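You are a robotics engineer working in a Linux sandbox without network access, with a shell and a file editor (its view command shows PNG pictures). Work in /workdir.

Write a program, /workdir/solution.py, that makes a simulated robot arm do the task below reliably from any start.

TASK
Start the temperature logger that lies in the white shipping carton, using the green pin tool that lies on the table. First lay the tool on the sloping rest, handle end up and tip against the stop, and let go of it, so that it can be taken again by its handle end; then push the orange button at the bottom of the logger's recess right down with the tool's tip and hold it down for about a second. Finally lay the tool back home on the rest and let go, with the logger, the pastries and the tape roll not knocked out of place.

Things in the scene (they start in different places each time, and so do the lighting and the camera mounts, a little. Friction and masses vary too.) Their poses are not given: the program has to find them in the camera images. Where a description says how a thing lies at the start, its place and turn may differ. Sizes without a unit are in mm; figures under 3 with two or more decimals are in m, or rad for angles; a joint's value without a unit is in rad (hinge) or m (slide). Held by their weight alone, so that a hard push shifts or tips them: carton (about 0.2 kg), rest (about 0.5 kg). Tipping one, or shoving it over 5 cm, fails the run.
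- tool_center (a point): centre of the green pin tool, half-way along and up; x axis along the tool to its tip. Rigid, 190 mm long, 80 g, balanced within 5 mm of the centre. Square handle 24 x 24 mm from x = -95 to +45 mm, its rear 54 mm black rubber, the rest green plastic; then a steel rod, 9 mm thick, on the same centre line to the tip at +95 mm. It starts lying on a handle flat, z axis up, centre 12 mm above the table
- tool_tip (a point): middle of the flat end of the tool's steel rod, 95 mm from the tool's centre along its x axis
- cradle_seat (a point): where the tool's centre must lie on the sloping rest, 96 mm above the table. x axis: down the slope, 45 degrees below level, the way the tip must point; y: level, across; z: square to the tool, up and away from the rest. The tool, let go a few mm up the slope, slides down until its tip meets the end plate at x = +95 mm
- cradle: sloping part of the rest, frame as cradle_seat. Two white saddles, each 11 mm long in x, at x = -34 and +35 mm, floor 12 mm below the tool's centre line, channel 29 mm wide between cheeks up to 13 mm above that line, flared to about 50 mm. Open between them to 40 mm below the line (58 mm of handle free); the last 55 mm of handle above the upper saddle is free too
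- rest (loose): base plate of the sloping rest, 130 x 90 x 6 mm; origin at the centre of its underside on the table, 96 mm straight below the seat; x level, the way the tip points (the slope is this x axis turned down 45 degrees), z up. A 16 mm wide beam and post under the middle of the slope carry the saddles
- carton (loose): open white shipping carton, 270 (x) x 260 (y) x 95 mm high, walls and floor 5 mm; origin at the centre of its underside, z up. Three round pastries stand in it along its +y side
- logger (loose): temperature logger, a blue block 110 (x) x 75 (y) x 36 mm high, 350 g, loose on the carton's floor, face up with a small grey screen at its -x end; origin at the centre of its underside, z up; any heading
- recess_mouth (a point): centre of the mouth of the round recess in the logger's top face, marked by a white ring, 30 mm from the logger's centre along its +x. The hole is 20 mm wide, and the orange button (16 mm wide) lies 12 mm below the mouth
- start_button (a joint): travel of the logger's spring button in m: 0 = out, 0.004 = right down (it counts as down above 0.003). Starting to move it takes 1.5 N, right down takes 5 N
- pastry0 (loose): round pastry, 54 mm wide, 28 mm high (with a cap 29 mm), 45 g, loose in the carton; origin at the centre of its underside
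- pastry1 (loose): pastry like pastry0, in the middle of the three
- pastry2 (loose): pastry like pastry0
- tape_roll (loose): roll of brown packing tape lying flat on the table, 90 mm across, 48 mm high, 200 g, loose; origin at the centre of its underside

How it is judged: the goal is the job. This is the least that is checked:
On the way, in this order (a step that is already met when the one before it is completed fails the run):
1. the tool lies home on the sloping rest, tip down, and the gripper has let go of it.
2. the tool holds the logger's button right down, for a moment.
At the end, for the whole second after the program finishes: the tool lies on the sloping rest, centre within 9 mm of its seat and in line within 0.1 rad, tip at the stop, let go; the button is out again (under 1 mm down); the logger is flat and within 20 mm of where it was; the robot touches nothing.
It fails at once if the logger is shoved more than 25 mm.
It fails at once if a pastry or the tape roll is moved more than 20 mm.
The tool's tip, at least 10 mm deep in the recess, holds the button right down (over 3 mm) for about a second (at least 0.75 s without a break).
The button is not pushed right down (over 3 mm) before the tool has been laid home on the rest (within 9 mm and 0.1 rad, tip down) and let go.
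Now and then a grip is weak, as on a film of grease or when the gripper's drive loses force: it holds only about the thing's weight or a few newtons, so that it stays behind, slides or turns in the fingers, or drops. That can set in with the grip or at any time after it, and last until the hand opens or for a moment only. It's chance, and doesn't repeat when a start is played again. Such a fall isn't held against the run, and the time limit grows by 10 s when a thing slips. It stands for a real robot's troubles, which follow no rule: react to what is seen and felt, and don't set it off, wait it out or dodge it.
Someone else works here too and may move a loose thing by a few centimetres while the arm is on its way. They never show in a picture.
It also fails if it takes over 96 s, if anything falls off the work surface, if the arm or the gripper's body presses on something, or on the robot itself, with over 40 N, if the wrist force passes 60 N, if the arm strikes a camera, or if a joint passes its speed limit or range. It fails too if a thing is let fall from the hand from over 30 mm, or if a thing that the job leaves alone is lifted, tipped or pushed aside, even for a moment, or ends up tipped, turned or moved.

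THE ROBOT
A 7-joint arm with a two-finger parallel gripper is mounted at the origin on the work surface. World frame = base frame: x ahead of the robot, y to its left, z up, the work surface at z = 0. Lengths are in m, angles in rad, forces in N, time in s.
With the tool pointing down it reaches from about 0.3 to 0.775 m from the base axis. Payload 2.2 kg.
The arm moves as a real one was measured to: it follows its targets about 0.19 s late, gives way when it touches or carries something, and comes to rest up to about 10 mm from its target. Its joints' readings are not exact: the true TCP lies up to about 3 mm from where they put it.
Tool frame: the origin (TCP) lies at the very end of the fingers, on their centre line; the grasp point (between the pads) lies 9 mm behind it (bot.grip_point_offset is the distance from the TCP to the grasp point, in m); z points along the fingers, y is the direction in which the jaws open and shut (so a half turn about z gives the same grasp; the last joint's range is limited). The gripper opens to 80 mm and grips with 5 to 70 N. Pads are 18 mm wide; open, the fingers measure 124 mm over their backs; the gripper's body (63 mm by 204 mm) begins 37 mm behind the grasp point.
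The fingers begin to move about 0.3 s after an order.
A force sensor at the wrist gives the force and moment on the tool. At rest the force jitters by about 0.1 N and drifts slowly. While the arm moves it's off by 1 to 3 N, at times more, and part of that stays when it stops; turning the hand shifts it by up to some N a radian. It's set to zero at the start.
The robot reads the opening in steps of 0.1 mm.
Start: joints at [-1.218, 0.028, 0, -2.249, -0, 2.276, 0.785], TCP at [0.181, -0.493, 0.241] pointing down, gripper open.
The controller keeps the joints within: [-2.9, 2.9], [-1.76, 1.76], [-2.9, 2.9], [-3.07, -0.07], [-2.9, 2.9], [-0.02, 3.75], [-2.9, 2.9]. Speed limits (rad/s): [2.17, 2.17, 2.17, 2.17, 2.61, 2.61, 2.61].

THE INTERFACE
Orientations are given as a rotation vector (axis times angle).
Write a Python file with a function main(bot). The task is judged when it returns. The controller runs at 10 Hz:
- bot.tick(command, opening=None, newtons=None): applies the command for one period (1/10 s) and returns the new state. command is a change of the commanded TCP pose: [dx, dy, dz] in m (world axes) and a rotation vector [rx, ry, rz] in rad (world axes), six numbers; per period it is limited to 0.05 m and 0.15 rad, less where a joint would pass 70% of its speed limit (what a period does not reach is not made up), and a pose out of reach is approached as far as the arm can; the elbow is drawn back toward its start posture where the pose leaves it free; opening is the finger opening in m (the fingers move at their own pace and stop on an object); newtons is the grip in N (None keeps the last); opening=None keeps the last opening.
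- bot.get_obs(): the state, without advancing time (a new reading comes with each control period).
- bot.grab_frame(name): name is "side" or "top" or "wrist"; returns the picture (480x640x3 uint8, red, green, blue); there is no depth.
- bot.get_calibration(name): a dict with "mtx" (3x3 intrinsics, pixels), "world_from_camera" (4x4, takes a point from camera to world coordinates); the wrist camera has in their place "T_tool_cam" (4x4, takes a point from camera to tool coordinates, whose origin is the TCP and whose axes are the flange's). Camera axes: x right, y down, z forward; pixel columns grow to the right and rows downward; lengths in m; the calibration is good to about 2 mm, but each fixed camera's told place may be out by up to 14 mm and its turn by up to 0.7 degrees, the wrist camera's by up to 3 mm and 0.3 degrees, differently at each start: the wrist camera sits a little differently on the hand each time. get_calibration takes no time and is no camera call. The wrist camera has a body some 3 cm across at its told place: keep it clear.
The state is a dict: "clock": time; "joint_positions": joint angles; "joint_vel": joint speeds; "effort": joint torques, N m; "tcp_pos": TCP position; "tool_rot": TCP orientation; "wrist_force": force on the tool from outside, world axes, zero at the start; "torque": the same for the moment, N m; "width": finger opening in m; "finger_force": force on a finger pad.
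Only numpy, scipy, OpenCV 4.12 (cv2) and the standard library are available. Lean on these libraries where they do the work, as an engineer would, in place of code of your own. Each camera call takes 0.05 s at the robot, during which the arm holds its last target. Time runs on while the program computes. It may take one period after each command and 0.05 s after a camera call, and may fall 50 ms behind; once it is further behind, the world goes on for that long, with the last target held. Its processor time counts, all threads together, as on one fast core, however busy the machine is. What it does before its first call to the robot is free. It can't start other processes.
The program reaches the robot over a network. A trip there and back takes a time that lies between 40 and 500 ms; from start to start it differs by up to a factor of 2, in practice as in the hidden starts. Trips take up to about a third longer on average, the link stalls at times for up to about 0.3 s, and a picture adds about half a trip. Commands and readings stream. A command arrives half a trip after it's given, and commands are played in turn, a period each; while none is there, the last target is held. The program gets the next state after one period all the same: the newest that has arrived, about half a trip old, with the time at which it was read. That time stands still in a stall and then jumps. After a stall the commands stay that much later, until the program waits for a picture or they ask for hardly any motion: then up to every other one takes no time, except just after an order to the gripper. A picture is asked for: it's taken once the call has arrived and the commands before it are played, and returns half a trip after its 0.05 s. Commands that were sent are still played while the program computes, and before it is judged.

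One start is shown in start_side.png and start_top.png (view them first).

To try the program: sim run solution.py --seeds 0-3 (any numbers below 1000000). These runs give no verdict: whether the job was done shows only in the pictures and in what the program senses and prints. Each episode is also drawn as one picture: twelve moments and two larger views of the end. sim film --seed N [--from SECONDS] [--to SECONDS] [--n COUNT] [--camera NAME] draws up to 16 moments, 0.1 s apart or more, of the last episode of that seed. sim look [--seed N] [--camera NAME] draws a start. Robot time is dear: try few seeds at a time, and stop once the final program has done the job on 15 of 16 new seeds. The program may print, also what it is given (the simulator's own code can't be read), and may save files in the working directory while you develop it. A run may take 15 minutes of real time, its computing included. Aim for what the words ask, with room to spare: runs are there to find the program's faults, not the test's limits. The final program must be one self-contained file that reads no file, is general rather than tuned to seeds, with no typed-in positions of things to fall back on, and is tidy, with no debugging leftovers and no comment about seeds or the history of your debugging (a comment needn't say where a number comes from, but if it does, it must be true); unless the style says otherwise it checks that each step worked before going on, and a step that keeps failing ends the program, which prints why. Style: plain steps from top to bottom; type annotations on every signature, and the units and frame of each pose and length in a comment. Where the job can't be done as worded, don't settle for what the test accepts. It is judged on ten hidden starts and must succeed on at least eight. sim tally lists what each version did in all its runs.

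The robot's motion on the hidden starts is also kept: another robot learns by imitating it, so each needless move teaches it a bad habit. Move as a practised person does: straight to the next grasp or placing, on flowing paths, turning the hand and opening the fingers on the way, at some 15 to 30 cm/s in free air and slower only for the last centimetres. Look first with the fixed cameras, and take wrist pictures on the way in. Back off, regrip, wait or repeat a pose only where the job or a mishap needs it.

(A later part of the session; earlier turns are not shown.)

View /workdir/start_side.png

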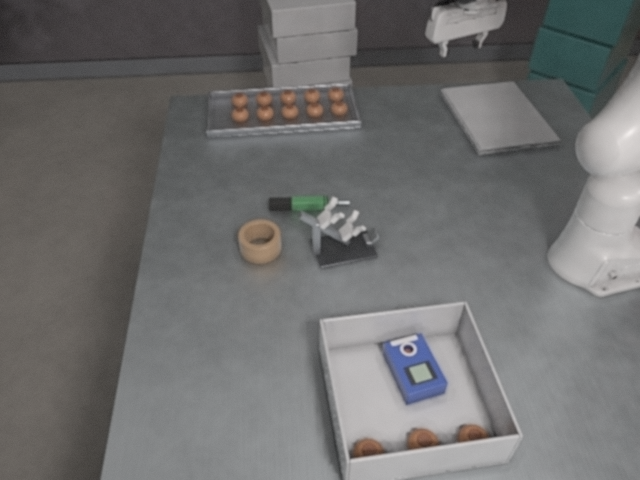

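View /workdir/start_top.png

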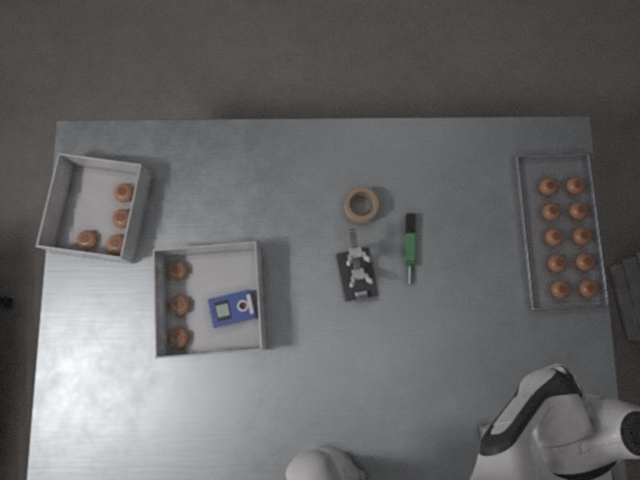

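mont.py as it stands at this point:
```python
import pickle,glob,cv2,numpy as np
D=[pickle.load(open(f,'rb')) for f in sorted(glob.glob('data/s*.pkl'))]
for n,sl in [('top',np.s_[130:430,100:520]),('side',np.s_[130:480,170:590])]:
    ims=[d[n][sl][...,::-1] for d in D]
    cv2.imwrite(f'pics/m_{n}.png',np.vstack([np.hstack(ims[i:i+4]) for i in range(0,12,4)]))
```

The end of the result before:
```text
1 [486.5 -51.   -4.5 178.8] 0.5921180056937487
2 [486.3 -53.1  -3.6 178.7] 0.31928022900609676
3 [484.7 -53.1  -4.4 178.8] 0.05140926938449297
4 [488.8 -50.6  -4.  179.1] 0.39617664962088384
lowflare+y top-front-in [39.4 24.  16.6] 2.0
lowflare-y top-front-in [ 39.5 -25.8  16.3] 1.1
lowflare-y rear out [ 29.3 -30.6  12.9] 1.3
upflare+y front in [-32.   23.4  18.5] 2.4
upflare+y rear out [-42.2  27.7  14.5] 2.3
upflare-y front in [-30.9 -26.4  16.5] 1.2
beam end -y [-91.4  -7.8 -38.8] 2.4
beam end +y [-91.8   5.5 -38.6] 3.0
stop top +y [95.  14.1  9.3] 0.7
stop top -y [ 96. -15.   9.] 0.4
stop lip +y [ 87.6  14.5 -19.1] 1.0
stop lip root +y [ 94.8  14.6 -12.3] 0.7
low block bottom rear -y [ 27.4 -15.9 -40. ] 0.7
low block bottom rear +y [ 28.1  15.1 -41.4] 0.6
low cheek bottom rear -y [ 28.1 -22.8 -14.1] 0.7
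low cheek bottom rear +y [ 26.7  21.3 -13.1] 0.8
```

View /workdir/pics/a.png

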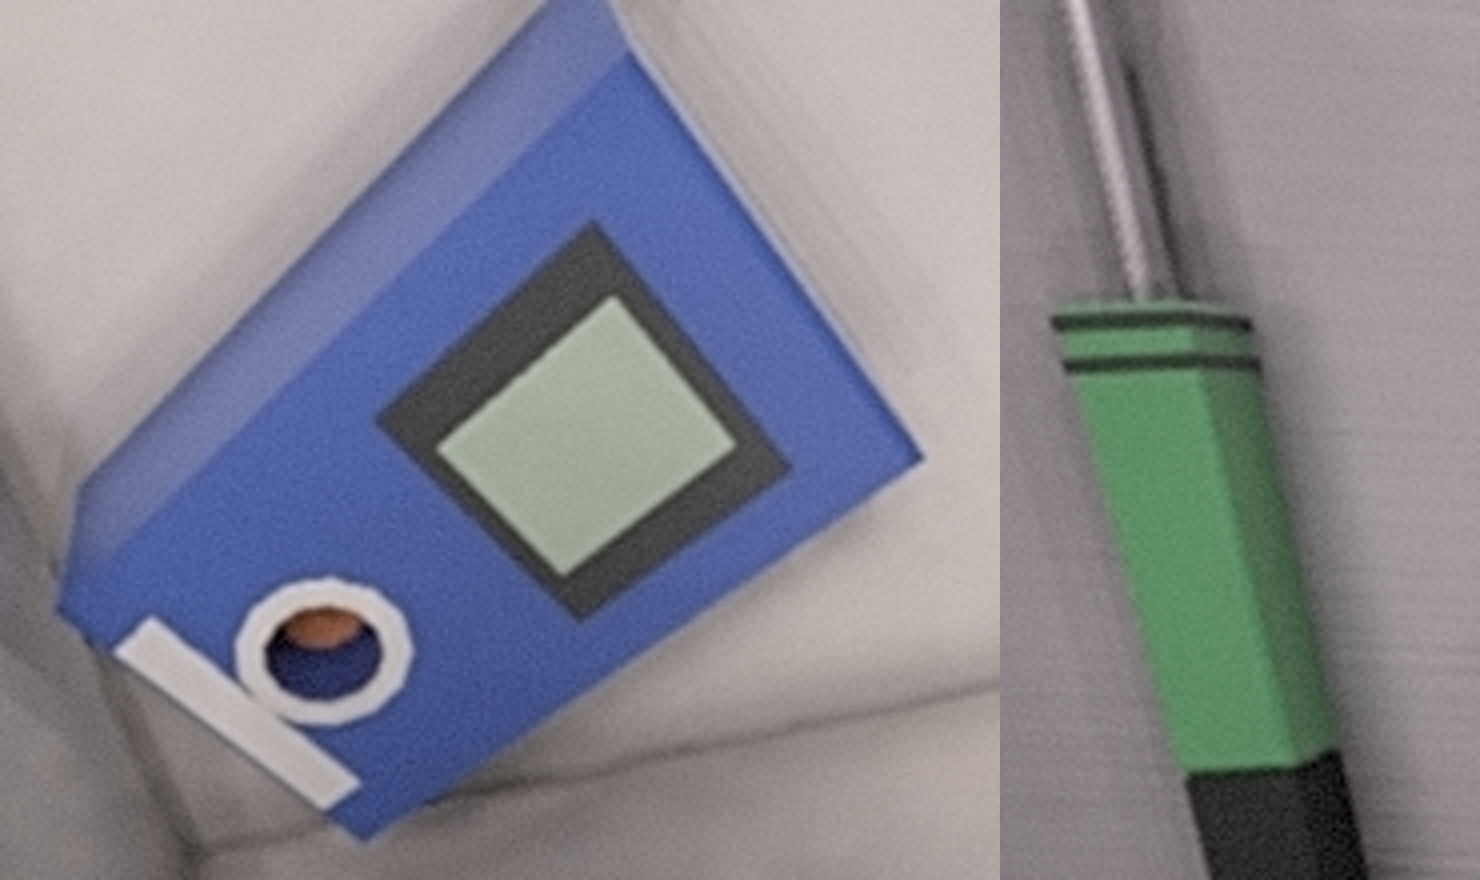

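```bash
cd /workdir; cat > solution.py <<'E'
"""Start the logger with the pin tool, changing grip on the sloping rest.

Units are m, rad, N and s. A pose is a 4x4 matrix, in the world frame unless its comment says
otherwise. The hand frame is the robot's TCP frame: z along the fingers, y across the jaws, and
the wrist camera on the +x side.
"""
from collections import deque
from dataclasses import dataclass
from typing import Any, Callable, Iterator, Sequence

import cv2
import numpy as np
from scipy.ndimage import gaussian_filter1d
from scipy.optimize import least_squares
from scipy.spatial.transform import Rotation

Array = np.ndarray
inv = np.linalg.inv
norm = np.linalg.norm


class Mishap(Exception):
    """A step did not work; the message says why."""


# ------------------------------------------------------------------------------------ geometry

def pose(x: float = 0, y: float = 0, z: float = 0,
         yaw: float = 0, pitch: float = 0, roll: float = 0) -> Array:
    """Pose from a position (m) and z-y-x Euler angles (rad)."""
    result = np.eye(4)
    result[:3, :3] = Rotation.from_euler("ZYX", [yaw, pitch, roll]).as_matrix()
    result[:3, 3] = x, y, z
    return result


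def apply(frame: Array, points: Array) -> Array:
    """Points given in `frame` (m), expressed in that frame's parent."""
    return points @ frame[:3, :3].T + frame[:3, 3]


def turn_between(start: Array, end: Array) -> Array:
    """Rotation vector (rad, parent axes) that turns pose `start` into pose `end`."""
    return Rotation.from_matrix(end[:3, :3] @ start[:3, :3].T).as_rotvec()


def heading(frame: Array) -> float:
    """Direction of a pose's x axis about the world's z (rad)."""
    return float(np.arctan2(frame[1, 0], frame[0, 0]))


def at_height(frame: Array, z: float) -> Array:
    """The same pose with its origin at height z (m, world)."""
    return pose(z=z - frame[2, 3]) @ frame


@dataclass
class Box:
    frame: Array  # pose of the centre in the parent frame
    half: Array  # half sizes, m

    @staticmethod
    def span(x: Sequence[float], y: Sequence[float], z: Sequence[float]) -> "Box":
        """Box between the given limits (m, parent frame)."""
        limits = np.array([x, y, z])
        return Box(pose(*limits.mean(axis=1)), np.ptp(limits, axis=1) / 2)

    def grid(self, step: float) -> Array:
        """Points that fill the box at most `step` apart (m, parent frame)."""
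        axes = [np.linspace(-h, h, int(2 * h / step) + 2) for h in self.half]
        return apply(self.frame, np.stack(np.meshgrid(*axes), axis=-1).reshape(-1, 3))

    def distance(self, points: Array) -> float:
        """Least distance (m, negative inside) of points in the parent frame from the box."""
        out = np.abs(apply(inv(self.frame), points)) - self.half
        return float((norm(np.maximum(out, 0), axis=1) + np.minimum(out.max(axis=1), 0)).min())

    def hides(self, eye: Array, points: Array, margin: float) -> Array:
        """Which points the box, grown by `margin`, hides from the eye (m, parent frame)."""
        local = inv(self.frame)
        start = apply(local, eye)
        rays = apply(local, points) - start + 1e-12
        a, b = (-self.half - margin - start) / rays, (self.half + margin - start) / rays
        enter, leave = np.minimum(a, b).max(axis=1), np.maximum(a, b).min(axis=1)
        return (enter < leave) & (enter < 1) & (leave > 0)


def placed(frame: Array, boxes: Sequence[Box]) -> list[Box]:
    """Boxes given in `frame`, expressed in that frame's parent."""
    return [Box(frame @ box.frame, box.half) for box in boxes]


@dataclass
class Patch:
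    """A convex surface of one colour, whose outline can be found in a picture."""
    corners: Array  # m, in the frame of the thing it belongs to
    faces: list[list[int]]  # corner numbers, anticlockwise seen from outside
    colour: str  # the View channel that is higher inside the outline than outside

    @staticmethod
    def bar(x0: float, x1: float, colour: str, ends: Sequence[int]) -> "Patch":
        """A length of the tool's handle (m, tool frame), closed at the listed ends (0, 1)."""
        square = HANDLE / 2 * np.array([[1, 1], [-1, 1], [-1, -1], [1, -1]])
        corners = np.array([[x, y, z] for x in (x0, x1) for y, z in square])
        sides = [[i, (i + 1) % 4, (i + 1) % 4 + 4, i + 4] for i in range(4)]
        return Patch(corners, sides + [[[3, 2, 1, 0], [4, 5, 6, 7]][end] for end in ends], colour)

    @staticmethod
    def flat(outline: Array, z: float, colour: str) -> "Patch":
        """A face turned up, at height z, with an anticlockwise x-y outline (m)."""
        return Patch(np.c_[outline, np.full(len(outline), z)], [list(range(len(outline)))], colour)

    def outline(self, eye: Array) -> tuple[Array, Array]:
        """Points along the outline seen from the eye, and the edge at each (m, own frame)."""
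        edges = set()
        for face in self.faces:
            a, b, c = self.corners[face[:3]]
            if np.cross(b - a, c - b) @ (eye - a) > 0:
                edges |= set(zip(face, face[1:] + face[:1]))
        points, along = [np.empty((0, 3))], [np.empty((0, 3))]
        for i, j in sorted(edges):
            if (j, i) not in edges:
                edge = self.corners[j] - self.corners[i]
                count = max(1, int(norm(edge) / 0.003))
                points.append(self.corners[i] + np.outer((np.arange(count) + 0.5) / count, edge))
                along.append(np.tile(edge, (count, 1)))
        return np.vstack(points), np.vstack(along)


def circle(radius: float) -> Array:
    """Anticlockwise x-y outline of a circle (m)."""
    angles = np.linspace(0, 2 * np.pi, 32, endpoint=False)
    return radius * np.c_[np.cos(angles), np.sin(angles)]


# ---------------------------------------------------------------------- shapes of the things

# The tool, in its own frame (m): origin at the centre, x towards the tip.
HANDLE = 0.024
TIP = pose(x=0.095)
TOOL_PATCHES = [Patch.bar(-0.041, 0.045, "green", [1]), Patch.bar(-0.095, -0.041, "dark", [0])]
TOOL_BOXES = [Box.span((-0.095, 0.045), (-0.012, 0.012), (-0.012, 0.012)),
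              Box.span((0.045, 0.095), (-0.0045, 0.0045), (-0.0045, 0.0045))]

# The rest, in its own frame (m). SEAT is the tool's pose when it lies home.
SEAT = pose(z=0.096, pitch=np.pi / 4)
PLATE = np.array([[0.065, 0.045], [-0.065, 0.045], [-0.065, -0.045], [0.065, -0.045]])
REST_PATCHES = [Patch.flat(PLATE, 0.006, "dark")]
SADDLE_BOXES = placed(SEAT, [
    Box.span((x - 0.0055, x + 0.0055), y, z) for x in (-0.034, 0.035)
    for y, z in [((-0.016, 0.016), (-0.041, -0.015)),
                 ((0.0145, 0.031), (-0.013, 0.016)), ((-0.031, -0.0145), (-0.013, 0.016))]])
REST_BOXES = SADDLE_BOXES + placed(SEAT, [
    Box.span((-0.092, 0.040), (-0.008, 0.008), (-0.052, -0.040)),
    Box.span((0.088, 0.100), (-0.015, 0.015), (-0.020, 0.010))]) + [
    Box.span((-0.075, -0.055), (-0.008, 0.008), (0.0, 0.095))]

# The white ring, in the frame of the recess's mouth (m).
RING_RADII = (0.010, 0.015)
RING_PATCHES = [Patch.flat(circle(RING_RADII[0]), 0, "dark"), Patch.flat(circle(RING_RADII[1]), 0, "pale")]
MOUTH_HEIGHT = 0.041  # m above the table: carton floor and logger
BUTTON_DEPTH = 0.012  # m below the mouth
CARTON_HEIGHT = 0.095  # m above the table

# The tape roll, in its own frame (m): three crossed boxes that cover its round.
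TAPE_BOXES = [Box(pose(z=0.024, yaw=yaw), np.array([0.045, 0.026, 0.024])) for yaw in (0, np.pi / 3, -np.pi / 3)]

# The hand's body, wrist and camera, in the hand frame (m).
HAND_BOXES = [Box.span((-0.0315, 0.0315), (-0.102, 0.102), (-0.112, -0.046)),
              Box.span((-0.044, 0.044), (-0.044, 0.044), (-0.220, -0.112)),
              Box.span((0.065, 0.101), (-0.044, -0.008), (-0.110, -0.074))]


def finger_boxes(opening: float) -> list[Box]:
    """The two fingers in the hand frame, at the given opening (m)."""
    return [Box.span((-0.010, 0.010), (side * opening / 2, side * (opening / 2 + thickness)), z)
            for side in (-1, 1) for thickness, z in [(0.015, (-0.020, 0.0)), (0.024, (-0.046, -0.020))]]


# -------------------------------------------------------------------------------------- vision

@dataclass
class View:
    """A picture, split into colour channels, and the camera that took it."""
    channels: dict[str, Array]
    matrix: Array  # intrinsics, pixels
    camera: Array  # camera pose

    @staticmethod
    def of(image: Array, matrix: Array, camera: Array) -> "View":
        red, green, blue = cv2.split(cv2.GaussianBlur(image.astype(np.float32), (0, 0), 0.8))
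        light = cv2.max(cv2.max(red, green), blue) + 8
        return View({"light": light, "dark": -light, "pale": red,
                     "green": green - cv2.max(red, blue), "blue": blue - red, "brown": red - blue},
                    matrix, camera)

    def project(self, points: Array) -> Array:
        """Pixels of world points (m)."""
        local = (points - self.camera[:3, 3]) @ self.camera[:3, :3]
        return local[..., :2] / np.maximum(local[..., 2:], 1e-3) * self.matrix[0, 0] + self.matrix[:2, 2]

    def sample(self, channel: str, pixels: Array) -> Array:
        """A channel's values at a 2-D array of pixels; NaN outside the picture."""
        return cv2.remap(self.channels[channel], pixels.astype(np.float32), None, cv2.INTER_LINEAR,
                         borderMode=cv2.BORDER_CONSTANT, borderValue=float("nan"))

    def plan(self, channel: str, grid: Array) -> Array:
        """A channel as it would look from above, on a grid of world points (m)."""
        return self.sample(channel, self.project(grid))

    def tinted(self, colour: str, share: float, grid: Array) -> Array:
        """Which points of a grid (m, world) have more than this share of the colour."""
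        return self.plan(colour, grid) > share * self.plan("light", grid)

    def hidden(self, points: Array, boxes: Sequence[Box], margin: float = 0.002) -> Array:
        """Which world points (m) lie behind one of the boxes."""
        result = np.zeros(len(points), bool)
        for box in boxes:
            result |= box.hides(self.camera[:3, 3], points, margin)
        return result


def level_grid(centre: Sequence[float], half: Sequence[float], z: float, step: float) -> Array:
    """A level grid of world points (m): x along the columns and y along the rows."""
    x, y = np.meshgrid(*[np.arange(c - h, c + h, step) for c, h in zip(centre, half)])
    return np.stack([x, y, np.full_like(x, z)], axis=-1)


def biggest_blob(mask: Array, grid: Array, least_area: float, name: str) -> Array:
    """The x-y points (m, world) of the mask's biggest blob, which must cover `least_area` (m2)."""
    count, labels, stats, _ = cv2.connectedComponentsWithStats(mask.astype(np.uint8))
    areas = stats[1:, cv2.CC_STAT_AREA] * (grid[0, 1, 0] - grid[0, 0, 0]) ** 2
    if count < 2 or areas.max() < least_area:
        raise Mishap(f"the {name} is not in sight")
    return grid[labels == 1 + areas.argmax()][:, :2]


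def spot_tool(view: View, centre: Sequence[float], half: Sequence[float]) -> Array:
    """Rough pose of the tool, taken to lie flat on the table within an area (m, world)."""
    grid = level_grid(centre, half, 0.018, 0.002)
    points = biggest_blob(view.tinted("green", 0.12, grid), grid, 5e-4, "tool")
    middle = points.mean(axis=0)
    axis = np.linalg.svd(points - middle, full_matrices=False)[2][0]
    ends = middle + np.multiply.outer(np.outer([1, -1], np.linspace(0.055, 0.085, 7)), axis)
    ahead, behind = np.nan_to_num(view.plan("light", np.dstack([ends, np.full((2, 7), 0.018)])), nan=255).mean(axis=1)
    if ahead < behind:  # the black rubber is at the rear
        axis = -axis
    return pose(*middle, HANDLE / 2, np.arctan2(axis[1], axis[0]))


def spot_tape(view: View, centre: Sequence[float], half: Sequence[float]) -> Array:
    """Rough pose of the tape roll within an area (m, world): a brown ring that pastries cannot fill."""
    step = 0.004
    grid = level_grid(centre, half, 0.040, step)
    radius = np.hypot(*np.mgrid[-16:17, -16:17]) * step
    ring, around = (radius > 0.032) & (radius < 0.045), (radius > 0.054) | (radius < 0.016)
    brown = view.tinted("brown", 0.22, grid).astype(np.float32)
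    score = cv2.filter2D(brown, -1, ring / ring.sum() - around / around.sum())
    if score.max() < 0.4:
        raise Mishap("the tape roll is not in sight")
    return pose(*grid.reshape(-1, 3)[score.argmax(), :2])


def spot_mouth(view: View, centre: Sequence[float], half: Sequence[float]) -> Array:
    """Rough pose of the recess's mouth within an area (m, world): a white ring on the blue logger."""
    grid = level_grid(centre, half, MOUTH_HEIGHT, 0.003)
    logger = biggest_blob(view.tinted("blue", 0.25, grid), grid, 1e-3, "logger")
    step = 0.001
    grid = level_grid(logger.mean(axis=0), (0.09, 0.09), MOUTH_HEIGHT, step)
    pale = np.log(view.plan("pale", grid) + 8)
    # A point scores by how much paler the ring around it is than what lies inside and outside.
    scores = []
    for direction in circle(1 / step)[::2]:
        inner, ring, outer = [np.roll(pale, np.round(-r * direction).astype(int), axis=(1, 0))
                              for r in (0.007, 0.0125, 0.018)]
        scores.append(np.clip(np.nan_to_num(np.minimum(ring - inner, ring - outer)), -0.1, 0.4))
    score = np.mean(scores, axis=0)
    if score.max() < 0.12:
        raise Mishap("the logger's white ring is not in sight")
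    return pose(*grid.reshape(-1, 3)[score.argmax()])


def spot_rest(view: View, grid: Array, headings: Array, ignore: Array) -> Array:
    """Rough pose of the rest, from the outline of its dark plate.

    The grid (m, world) and the headings (rad) are searched, leaving out the points in `ignore`.
    """
    step = grid[0, 1, 0] - grid[0, 0, 0]
    level = np.where(ignore, np.nan, np.log(view.plan("light", grid)))
    slopes = np.nan_to_num([cv2.Sobel(level, -1, 1, 0), cv2.Sobel(level, -1, 0, 1)]) / 8
    slopes /= np.hypot(*slopes) + 0.05
    size = int(0.085 / step)
    best_score, best = 0.0, np.eye(4)
    for yaw in headings:
        plate = np.zeros((2 * size + 1, 2 * size + 1), np.float32)
        corners = PLATE @ pose(yaw=yaw)[:2, :2].T / step + size
        cv2.fillConvexPoly(plate, np.round(corners * 16).astype(np.int32), 1, shift=4)
        score = -sum(cv2.filter2D(slope, -1, cv2.Sobel(plate, -1, *axis), borderType=cv2.BORDER_CONSTANT)
                     for slope, axis in zip(slopes, [(1, 0), (0, 1)])) * step / (8 * 0.44)
        if score.max() > best_score:
            best_score, best = score.max(), pose(*grid.reshape(-1, 3)[score.argmax(), :2], 0, yaw)
    if best_score < 0.2:
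        raise Mishap("the rest is not in sight")
    return best


def find_edges(view: View, patch: Patch, frame: Array, blockers: Sequence[Box],
               reach: int) -> tuple[Array, Array, Array, int]:
    """Match a patch's outline, at pose `frame`, to edges within `reach` pixels across it.

    Returns the matched points (m, patch frame), their edge pixels, the outline's normals in the
    picture, and how many outline points were in sight.
    """
    points, along = patch.outline(apply(inv(frame), view.camera[:3, 3]))
    world = apply(frame, points)
    pixels = view.project(world)
    tangents = view.project(apply(frame, points + 0.01 * along)) - pixels
    normals = tangents[:, ::-1] * [-1, 1] / (norm(tangents, axis=1, keepdims=True) + 1e-9)
    size = view.channels["light"].shape[::-1]
    seen = ~view.hidden(world, blockers) & np.all((pixels > 4) & (pixels < np.subtract(size, 5)), axis=1)
    points, pixels, normals = points[seen], pixels[seen], normals[seen]
    if not seen.any():
        return points, pixels, normals, 0
    offsets = np.arange(-reach - 2, reach + 3.0)
    lines = pixels[:, None] + offsets[:, None] * normals[:, None]
    profiles = view.sample(patch.colour, lines)
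    falls = np.nan_to_num(profiles[:, :-2] - profiles[:, 2:])
    contrast = falls / np.nan_to_num(view.sample("light", lines)[:, 1:-1] + 20, nan=1)
    peak = 1 + (contrast * np.exp(-0.5 * (offsets[1:-1] / reach) ** 2))[:, 1:-1].argmax(axis=1)
    rows = np.arange(len(points))
    before, top, after = (falls[rows, peak + k] for k in (-1, 0, 1))
    shift = offsets[peak + 1] + np.clip(0.5 * (after - before) / np.maximum(2 * top - before - after, 1e-3), -1, 1)
    found = contrast[rows, peak] > 0.06
    return points[found], (pixels + shift[:, None] * normals)[found], normals[found], len(points)


def fit(view: View, patches: Sequence[Patch], guess: Array, spread: Sequence[float],
        blockers: Sequence[Box], reaches: Sequence[int]) -> tuple[Array, float]:
    """Refine a pose so that the patches' outlines lie on the picture's edges.

    `spread` says how far the guess may be out: x, y, z (m), yaw, pitch, roll (rad), in its own
    frame. Returns the pose and the share of the outline in sight that lies on an edge.
    """
    change, support = np.zeros(6), 0.0
    for reach in reaches:
        frame = guess @ pose(*(change * spread))
        matches = [find_edges(view, patch, frame, blockers, reach) for patch in patches]
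        points, pixels, normals = (np.vstack([match[k] for match in matches]) for k in range(3))
        if len(points) < 15:
            return guess, 0.0

        def misfit(trial: Array) -> Array:
            across = (view.project(apply(guess @ pose(*(trial * spread)), points)) - pixels) * normals
            return np.r_[across.sum(axis=1), trial]

        result = least_squares(misfit, change, loss="soft_l1", f_scale=max(0.5, reach / 8), max_nfev=6)
        change = result.x
        support = float((np.abs(result.fun[:-6]) < 1.5).sum() / sum(match[3] for match in matches))
    return guess @ pose(*(change * spread)), support


# ----------------------------------------------------------------------------------------- arm

# Modified Denavit-Hartenberg table of the arm: a (m), d (m), alpha (rad).
LINKS = [(0, 0.333, 0), (0, 0, -np.pi / 2), (0, 0.316, np.pi / 2), (0.0825, 0, np.pi / 2),
         (-0.0825, 0.384, -np.pi / 2), (0, 0, np.pi / 2), (0.088, 0, np.pi / 2)]
LINK_POSES = [pose(x=a, roll=alpha) @ pose(z=d) for a, d, alpha in LINKS]
HAND_ON_LAST_LINK = pose(z=0.2192, yaw=-np.pi / 4)
# Joint ranges that plans keep to (rad): inside the limits, the elbow bent and not swung far.
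JOINT_RANGES = ([-2.8, -1.6, -0.5, -2.95, -2.0, 0.2, -2.86], [2.8, 1.6, 0.5, -0.7, 2.0, 3.55, 2.3])

PERIOD = 0.1  # s
FAST, NEAR, SLOW = 0.27, 0.11, 0.035  # m/s: in free air, on the way in, over the last centimetres
TURN_SPEED = 1.3  # rad/s
GRIP_FORCE = 50.0  # N
PALM_DOWN = pose(roll=np.pi)


def coordinates(hand: Array) -> Array:
    """A hand pose as x, y, z (m, world), yaw, pitch, roll (rad, zero when pointing down).

    The yaw is counted so that moving linearly in these numbers never winds the last joint
    through its stop.
    """
    yaw, pitch, roll = Rotation.from_matrix((hand @ PALM_DOWN)[:3, :3]).as_euler("ZYX")
    lowest = np.arctan2(hand[1, 3], hand[0, 3]) - 2.0
    return np.r_[hand[:3, 3], lowest + (yaw - lowest) % (2 * np.pi), pitch, roll]


def reachable(hand: Array) -> bool:
    """Whether the arm can take this hand pose in a comfortable posture."""
    def misfit(joints: Array) -> Array:
        frame = np.eye(4)
        for link, c, s in zip(LINK_POSES, np.cos(joints), np.sin(joints)):
            frame = frame @ link @ [[c, -s, 0, 0], [s, c, 0, 0], [0, 0, 1, 0], [0, 0, 0, 1]]
        error = frame @ HAND_ON_LAST_LINK - hand
        return np.r_[error[:3, 3], 0.2 * error[:3, :3].ravel(), 0.001 * joints[2]]

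    bearing = np.arctan2(hand[1, 3], hand[0, 3])
    last = np.clip(np.pi / 4 + bearing - coordinates(hand)[3], -2.8, 2.2)
    result = least_squares(misfit, [bearing, 0.4, 0, -2.0, 0, 2.4, last], bounds=JOINT_RANGES, max_nfev=15)
    return bool(norm(result.fun) < 0.002)


class Arm:
    """Moves the hand along smooth paths, trimming away the arm's sag as it goes."""

    def __init__(self, bot: Any) -> None:
        self.bot = bot
        self.state = bot.get_obs()
        self.commanded = self.hand()  # pose that the controller has been given
        self.goal = self.hand()  # pose that the hand should have
        self.recent = deque([self.goal] * 6, maxlen=6)  # the last goals, oldest first
        self.trim = np.zeros(6)  # commanded less goal: m and rad, world axes
        self.error = np.zeros(6)  # goal less measured: m and rad, world axes
        self.mount = np.array(bot.get_calibration("wrist")["T_tool_cam"])  # camera in the hand frame
        self.held: Array | None = None  # pose of the tool in the hand frame

    def hand(self) -> Array:
        """The hand's measured pose."""
        result = pose(*self.state["tcp_pos"])
        result[:3, :3] = Rotation.from_rotvec(self.state["tool_rot"]).as_matrix()
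        return result

    def step(self, goal: Array, opening: float | None = None, trimming: bool = True) -> None:
        """Command the hand to a pose, and the fingers to an opening (m), for one period."""
        target = goal.copy()
        target[:3, :3] = Rotation.from_rotvec(self.trim[3:]).as_matrix() @ goal[:3, :3]
        target[:3, 3] += self.trim[:3]
        change = np.r_[target[:3, 3] - self.commanded[:3, 3], turn_between(self.commanded, target)]
        before = self.state["clock"]
        self.state = self.bot.tick(change, opening=opening, newtons=GRIP_FORCE)
        self.commanded, self.goal = target, goal
        self.recent.append(goal)
        if self.held is not None and self.state["width"] < HANDLE - 0.006:
            self.held = None
            raise Mishap("the tool slipped out of the fingers")

        # The reading shows the goal of two to five periods ago: lagging by that much is no error.
        hand = self.hand()
        old, new = (np.r_[g[:3, 3] - hand[:3, 3], turn_between(hand, g)] for g in (self.recent[0], self.recent[3]))
        weights = np.array([1, 1, 1, 0.15, 0.15, 0.15]) ** 2
        travel = new - old
        squared = travel @ (weights * travel)
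        self.error = old + np.clip(-old @ (weights * travel) / (squared + 1e-12), 0, 1) * travel
        if trimming and self.state["clock"] > before:
            speed = np.sqrt(squared) / (3 * PERIOD)
            self.trim += np.interp(speed, [NEAR, FAST * 0.7], [0.22, 0.03]) * self.error

    def path(self, legs: Sequence[tuple[Array, float]]) -> Iterator[Array]:
        """Hand poses, one per period, through (pose, speed in m/s) legs with rounded corners."""
        knots = np.array([coordinates(self.goal)] + [coordinates(end) for end, _ in legs])
        durations = [max(norm(leg[:3]) / speed, norm(leg[3:]) / min(TURN_SPEED, 6 * speed), 1e-3)
                     for leg, (_, speed) in zip(np.diff(knots, axis=0), legs)]
        times = np.r_[0, np.cumsum(durations)]
        samples = np.linspace(0, times[-1], int(np.ceil(times[-1] / PERIOD)) + 1)
        track = np.stack([np.interp(samples, times, column) for column in knots.T], axis=1)
        track = gaussian_filter1d(np.pad(track, ((2, 2), (0, 0)), "edge"), 1.3, axis=0, mode="nearest", radius=2)
        return (pose(*row) @ PALM_DOWN for row in track[1:])

    def move(self, legs: Sequence[tuple[Array, float]], opening: float | None = None,
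             stop: Callable[[], bool] = lambda: False) -> bool:
        """Follow the legs; False if `stop` cut the move short."""
        for goal in self.path(legs):
            self.step(goal, opening)
            if stop():
                return False
        return True

    def settle(self, tolerance: float, stop: Callable[[], bool] = lambda: False) -> None:
        """Give the hand a moment to come within `tolerance` (m) of its goal."""
        for _ in range(10):
            if norm(self.goal[:3, 3] - self.state["tcp_pos"]) < tolerance or stop():
                return
            self.step(self.goal)

    def yield_to_contact(self) -> None:
        """Stop pushing: make the hand's measured pose its goal."""
        self.step(self.hand(), trimming=False)
        self.recent.extend([self.goal] * 6)

    def force_from_now(self) -> Callable[[], Array]:
        """A gauge of the wrist force (N, world axes) that reads zero now."""
        zero = np.array(self.state["wrist_force"])
        return lambda: self.state["wrist_force"] - zero

    def close(self) -> bool:
        """Close the fingers; True if they hold something as wide as the handle."""
        widths = deque(maxlen=2)
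        for _ in range(25):
            before = self.state["clock"]
            self.step(self.goal, 0.0, trimming=False)
            if self.state["clock"] > before:
                widths.append(self.state["width"])
            if len(widths) == 2 and widths[1] < HANDLE + 0.012 and np.ptp(widths) < 0.0005:
                break
        return abs(self.state["width"] - HANDLE) < 0.004

    def open(self, opening: float) -> None:
        """Let go: start the fingers towards an opening (m) and wait until they are off the handle."""
        self.held = None
        for _ in range(20):
            self.step(self.goal, opening, trimming=False)
            if self.state["width"] > HANDLE + 0.008:
                return
        raise Mishap("the fingers do not open")

    def look(self, name: str) -> View:
        """Take a picture; for the wrist camera the hand first comes almost to rest."""
        calibration = self.bot.get_calibration(name)
        if name == "wrist":
            for _ in range(2):
                self.step(self.goal)
        image = self.bot.grab_frame(name)
        self.state = self.bot.get_obs()
        self.recent.extend([self.goal] * 2)
        camera = self.hand() @ self.mount if name == "wrist" else calibration["world_from_camera"]
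        return View.of(image, calibration["mtx"], camera)

    def in_the_way(self) -> list[Box]:
        """The fingers and the held tool (world frame), which hide things from the wrist camera."""
        boxes = finger_boxes(self.state["width"])
        if self.held is not None:
            boxes += placed(self.held, TOOL_BOXES)
        return placed(self.hand(), boxes)


# ------------------------------------------------------------------------------ finding things

WORK_AREA = ((0.55, 0.0), (0.32, 0.55))  # centre and half sizes of what the arm can reach (m, world)
GOOD_FIT = 0.55  # least share of an outline that must lie on edges


@dataclass
class Scene:
    """Latest known poses (world frame)."""
    tool: Array
    rest: Array
    mouth: Array
    tape: Array


def survey(arm: Arm) -> Scene:
    """Find everything roughly in the top camera."""
    view = arm.look("top")
    mouth = spot_mouth(view, *WORK_AREA)
    grid = level_grid(*WORK_AREA, 0.006, 0.005)
    in_carton = norm(grid[..., :2] - mouth[:2, 3], axis=2) < 0.11
    rest = spot_rest(view, grid, np.radians(np.arange(120, 241, 5)), in_carton)
    return Scene(spot_tool(view, *WORK_AREA), rest, mouth, spot_tape(view, *WORK_AREA))


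def measure_rest(arm: Arm, view: View, rough: Array) -> Array:
    """The rest's pose from a wrist picture, given a rough one."""
    grid = level_grid(rough[:2, 3], (0.16, 0.16), 0.006, 0.004)
    blockers = arm.in_the_way()
    hidden = view.hidden(grid.reshape(-1, 3), blockers[4:]).reshape(grid.shape[:2])
    guess = spot_rest(view, grid, heading(rough) + np.radians(np.arange(-20, 21, 4)), hidden)
    rest, support = fit(view, REST_PATCHES, guess, (0.01, 0.01, 0.002, 0.1, 1e-4, 1e-4),
                        blockers + placed(guess, REST_BOXES), (8, 4, 3))
    if support < GOOD_FIT:
        raise Mishap("the rest cannot be made out")
    return rest


def measure_lying_tool(arm: Arm, view: View, rough: Array) -> Array:
    """The pose of the tool on the table from a wrist picture, given a rough one."""
    guess = spot_tool(view, rough[:2, 3], (0.14, 0.14))
    if guess[:3, 0] @ rough[:3, 0] < 0:
        guess = guess @ pose(yaw=np.pi)
    tool, support = fit(view, TOOL_PATCHES, guess, (0.02, 0.02, 0.0005, 0.1, 1e-4, 1e-4),
                        arm.in_the_way(), (24, 12, 6, 3))
    if support < GOOD_FIT:
        raise Mishap("the tool on the table cannot be made out")
    return tool


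def measure_seated_tool(arm: Arm, view: View, rest: Array) -> Array:
    """The pose of the tool on the rest from a wrist picture; it must lie home."""
    seat = rest @ SEAT
    tool, support = fit(view, TOOL_PATCHES, seat, (0.01, 0.005, 0.001, 0.05, 0.005, 0.02),
                        arm.in_the_way() + placed(rest, SADDLE_BOXES), (24, 12, 6, 3))
    off, askew = norm(tool[:3, 3] - seat[:3, 3]), norm(np.cross(tool[:3, 0], seat[:3, 0]))
    if support < GOOD_FIT or off > 0.007 or askew > 0.08:
        raise Mishap("the tool does not lie home on the rest")
    return tool


def measure_grip(arm: Arm, view: View) -> None:
    """Update the tool's pose in the hand from a wrist picture."""
    hand = arm.hand()
    tool, support = fit(view, TOOL_PATCHES, hand @ arm.held, (0.01, 0.002, 0.005, 0.003, 0.1, 0.005),
                        placed(hand, finger_boxes(arm.state["width"])), (24, 12, 6, 3))
    if support < GOOD_FIT:
        raise Mishap("the tool in the hand cannot be made out")
    arm.held = inv(hand) @ tool


def measure_mouth(arm: Arm, view: View, guess: Array) -> Array:
    """The pose of the recess's mouth from a wrist picture, given a close guess."""
    mouth, support = fit(view, RING_PATCHES, guess, (0.005, 0.005, 0.0005, 1e-4, 1e-4, 1e-4),
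                         arm.in_the_way(), (4, 3))
    if support < GOOD_FIT:
        raise Mishap("the logger's white ring cannot be made out")
    return mouth


# --------------------------------------------------------------------------------------- steps

OPENING = 0.060  # m, on the way to and from the handle
HOVER = 0.09  # m from the seat, square to the slope: where the rest is looked at


def grip(along: float, above: float, angle: float, camera_ahead: bool, pad_offset: float) -> Array:
    """A hand pose in the tool's frame.

    The pads take the handle at x = `along`, z = `above` (m), the fingers make `angle` (rad) with
    the tool's axis, and the camera is on the side of the tip or of the handle's end.
    """
    return (pose(x=along, z=above, pitch=angle - np.pi / 2) @ pose(yaw=0 if camera_ahead else np.pi)
            @ PALM_DOWN @ pose(z=pad_offset))


def choose_grip(arm: Arm, scene: Scene) -> Array:
    """The grip (tool frame) for the lying tool that is clear of things and suits the rest too."""
    points = np.vstack([box.grid(0.02) for box in HAND_BOXES + finger_boxes(OPENING)])
    obstacles = placed(scene.rest, REST_BOXES) + placed(scene.tape, TAPE_BOXES)
    options = []
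    for along, place_cost in [(0.005, 0), (-0.068, 3)]:
        for camera_ahead in (True, False):
            for degrees in (52, 60, 70, 80, 90):
                option = grip(along, 0.005, np.radians(degrees), camera_ahead, arm.bot.grip_point_offset)
                swept = np.vstack([apply(scene.tool @ option @ pose(z=-back), points) for back in (0, 0.05)])
                gap = min(box.distance(swept) for box in obstacles)
                cost = place_cost + 2 * (not camera_ahead) + abs(degrees - 62) / 20 + 300 * max(0, 0.025 - gap)
                options.append((cost, gap, option))
    for _, gap, option in sorted(options, key=lambda entry: entry[0]):
        if gap > 0.003 and reachable(scene.rest @ SEAT @ option) and reachable(scene.tool @ option):
            return option
    raise Mishap("the tool lies where the hand cannot take it")


def pick_up(arm: Arm, scene: Scene) -> None:
    """Take the lying tool and lift it above the rest's height."""
    chosen = choose_grip(arm, scene)
    hover = scene.tool @ chosen @ pose(z=-0.11)
    arm.move([(pose(z=0.05) @ hover, FAST), (hover, FAST)], OPENING)
    scene.tool = measure_lying_tool(arm, arm.look("wrist"), scene.tool)

    grasp = scene.tool @ chosen
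    force = arm.force_from_now()
    if not arm.move([(grasp @ pose(z=-0.06), NEAR * 1.4), (grasp @ pose(z=-0.015), NEAR), (grasp, SLOW)],
                    stop=lambda: norm(force()) > 10):
        arm.yield_to_contact()
    arm.settle(0.003)
    if not arm.close():
        raise Mishap("the fingers missed the tool")
    arm.held = inv(arm.hand()) @ scene.tool
    arm.held[1, 3] = 0


def lay_on_rest(arm: Arm, scene: Scene, way: Sequence[tuple[Array, float]]) -> None:
    """Carry the tool along `way` to the rest, lay it in just short of the stop and let go."""
    arm.move([*way, (scene.rest @ SEAT @ pose(z=HOVER) @ inv(arm.held), FAST)])
    view = arm.look("wrist")
    measure_grip(arm, view)
    scene.rest = measure_rest(arm, view, scene.rest)

    def hand_at(height: float) -> Array:
        return scene.rest @ SEAT @ pose(x=-0.004, z=height) @ inv(arm.held)

    force = arm.force_from_now()

    def touching() -> bool:
        return norm(force()) > 5

    arm.move([(hand_at(0.055), NEAR * 1.4), (hand_at(0.022), NEAR), (hand_at(0.002), SLOW)], stop=touching)
    arm.settle(0.002, touching)
    if touching():
        arm.yield_to_contact()
    offset = (inv(scene.rest @ SEAT) @ arm.hand() @ arm.held)[:3, 3]  # m, seat frame
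    if offset[2] > 0.012:
        raise Mishap("the tool caught on the rest")
    arm.open(OPENING)


def back_off_and_check(arm: Arm, scene: Scene, end: Array) -> None:
    """Lift the open hand off the rest to the pose `end`, and check that the tool lies home."""
    clear = pose(*(0.03 * (scene.rest @ SEAT)[:3, 2])) @ arm.goal
    arm.move([(clear, NEAR), (end, FAST)])
    view = arm.look("wrist")
    scene.rest = measure_rest(arm, view, scene.rest)
    scene.tool = measure_seated_tool(arm, view, scene.rest)


def take_by_handle_end(arm: Arm, scene: Scene, end_grip: Array) -> None:
    """From just above the seated tool, take it with `end_grip` (tool frame)."""
    arm.move([(scene.tool @ pose(z=0.012) @ end_grip, NEAR), (scene.tool @ end_grip, SLOW)])
    arm.settle(0.003)
    if not arm.close():
        raise Mishap("the fingers missed the handle's end")
    arm.held = inv(arm.hand()) @ scene.tool
    arm.held[1, 3] = 0


def upright(arm: Arm, mouth: Array, height: float) -> Array:
    """Hand pose that holds the tool upright with its tip `height` (m) above the mouth."""
    tip = pose(*mouth[:3, 3]) @ pose(z=height, yaw=np.pi, pitch=np.pi / 2)
    return tip @ inv(arm.held @ TIP)


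def carry_to_logger(arm: Arm, scene: Scene) -> None:
    """Lift the tool off the rest and bring its tip just above the recess."""
    lifted = scene.tool @ pose(z=0.04) @ inv(arm.held)
    arm.move([(lifted, NEAR), (pose(z=0.08) @ lifted, FAST),
              (pose(x=-0.02) @ upright(arm, scene.mouth, 0.09), FAST)])
    view = arm.look("wrist")
    measure_grip(arm, view)
    scene.mouth = measure_mouth(arm, view, spot_mouth(view, scene.mouth[:2, 3], (0.13, 0.13)))

    arm.move([(upright(arm, scene.mouth, 0.06), NEAR * 1.4), (upright(arm, scene.mouth, 0.016), NEAR)])
    view = arm.look("wrist")
    measure_grip(arm, view)
    scene.mouth = measure_mouth(arm, view, spot_mouth(view, scene.mouth[:2, 3], (0.13, 0.13)))


def press_button(arm: Arm, scene: Scene) -> None:
    """Lower the tip into the recess, push the button right down and hold it for a second."""
    force = arm.force_from_now()

    def tip_offset() -> Array:  # m, from the mouth, world axes
        return (arm.hand() @ arm.held @ TIP)[:3, 3] - scene.mouth[:3, 3]

    arm.move([(upright(arm, scene.mouth, 0.008), SLOW * 0.7), (upright(arm, scene.mouth, -0.010), SLOW)],
             stop=lambda: force()[2] > 5)
    pressed = 0
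    for _ in range(60):
        if force()[2] > 3 and tip_offset()[2] > -0.006:
            raise Mishap("the tip met the logger's face")
        pressed = pressed + 1 if force()[2] > 7 else 0
        if pressed >= 11:
            return
        advance = np.clip((10 - force()[2]) * 0.0002, -0.002, 0.002)
        arm.step(pose(z=-advance) @ arm.goal, trimming=False)
    raise Mishap("the button was not held down")


def main(bot: Any) -> None:
    arm = Arm(bot)
    end_grip = grip(-0.070, 0, np.radians(30), True, bot.grip_point_offset)  # tool frame
    scene = survey(arm)
    pick_up(arm, scene)
    lay_on_rest(arm, scene, [(pose(z=0.03) @ arm.goal, NEAR * 1.4), (at_height(arm.goal, 0.17), FAST)])
    back_off_and_check(arm, scene, scene.rest @ SEAT @ pose(z=0.04) @ end_grip)
    take_by_handle_end(arm, scene, end_grip)
    carry_to_logger(arm, scene)
    press_button(arm, scene)
    lay_on_rest(arm, scene, [(upright(arm, scene.mouth, 0.01), NEAR), (upright(arm, scene.mouth, 0.095), FAST),
                             (pose(z=0.04) @ scene.rest @ SEAT @ pose(z=HOVER) @ inv(arm.held), FAST)])
    back_off_and_check(arm, scene, scene.rest @ SEAT @ pose(z=0.08) @ end_grip)
E
cat > off1.py <<'E'
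import pickle,glob,time,numpy as np,solution as S
np.set_printoptions(precision=3,suppress=True,linewidth=170)
class B:
    grip_point_offset=.0088
    def __init__(s,d):s.d=d
    def get_obs(s):return s.d['obs']
    def get_calibration(s,n):return s.d[n+'_cal']
    def grab_frame(s,n):return s.d[n]
for f in sorted(glob.glob('data/s*.pkl')):
    a=S.Arm(B(pickle.load(open(f,'rb'))));t=time.process_time();sc=S.survey(a);t1=time.process_time()
    try:g=S.choose_grip(a,sc)
    except S.Mishap as e: print(e);continue
    pts=np.vstack([b.grid(.01) for b in S.HAND_BOXES]);gap=[min(b.distance(S.apply(sc.tool@g,pts)) for b in bs) for bs in (S.placed(sc.rest,S.REST_BOXES),S.placed(sc.tape,S.TAPE_BOXES))]
    eg=S.grip(-.07,0,np.radians(30),True,.0088)
    print(sc.tool[:2,3],round(np.degrees(S.heading(sc.tool))%360),sc.rest[:2,3],round(np.degrees(S.heading(sc.rest))%360),sc.mouth[:2,3],sc.tape[:2,3],'grip',g[0,3].round(3),np.degrees(np.arccos(g[0,2])).round(),g[0,0]>0,np.array(gap),S.reachable(sc.rest@S.SEAT@eg),round(t1-t,2),round(time.process_time()-t1,2))
E
OMP_NUM_THREADS=1 python3 off1.py
```

```text
[ 0.631 -0.236] 205 [ 0.45  -0.165] 180 [0.543 0.218] [ 0.778 -0.102] grip 0.009 60.0 True [0.051 0.065] True 0.12 0.05
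[ 0.562 -0.311] 98 [ 0.41 -0.07] 195 [0.655 0.2  ] [ 0.738 -0.098] grip 0.008 70.0 True [0.159 0.148] True 0.1 0.06
[ 0.534 -0.226] 170 [0.52 0.38] 170 [0.525 0.209] [ 0.742 -0.182] grip 0.009 60.0 True [0.469 0.081] True 0.12 0.05
[ 0.621 -0.291] 170 [ 0.56 -0.1 ] 175 [0.564 0.156] [ 0.75  -0.166] grip 0.008 70.0 True [0.067 0.026] True 0.11 0.05
[ 0.544 -0.336] 187 [ 0.565 -0.005] 170 [0.535 0.208] [ 0.75 -0.15] grip 0.009 60.0 True [0.185 0.119] True 0.1 0.05
[ 0.488 -0.398] 186 [ 0.48  -0.055] 165 [0.5  0.26] [ 0.75 -0.19] grip 0.009 60.0 True [0.198 0.176] True 0.1 0.05
[ 0.49  -0.244] 186 [ 0.485 -0.055] 180 [0.556 0.215] [0.69  0.546] grip 0.009 60.0 True [0.053 0.646] True 0.1 0.05
[ 0.517 -0.274] 122 [ 0.665 -0.095] 175 [0.523 0.154] [0.706 0.546] grip 0.009 60.0 True [0.09 0.71] True 0.1 0.05
[ 0.553 -0.301] 206 [ 0.395 -0.17 ] 165 [0.44  0.237] [ 0.714 -0.11 ] grip 0.009 60.0 True [0.031 0.111] True 0.1 0.05
[ 0.482 -0.375] 133 [ 0.62 -0.02] 190 [0.631 0.252] [ 0.742 -0.15 ] grip 0.009 60.0 True [0.242 0.191] True 0.1 0.05
[ 0.551 -0.26 ] 171 [ 0.455 -0.165] 190 [0.561 0.206] [ 0.738 -0.15 ] grip 0.01 52.0 True [0.03  0.053] True 0.1 0.06
[ 0.375 -0.403] 159 [ 0.535 -0.035] 180 [0.563 0.161] [ 0.702 -0.194] grip 0.009 60.0 True [0.256 0.214] True 0.1 0.05
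```

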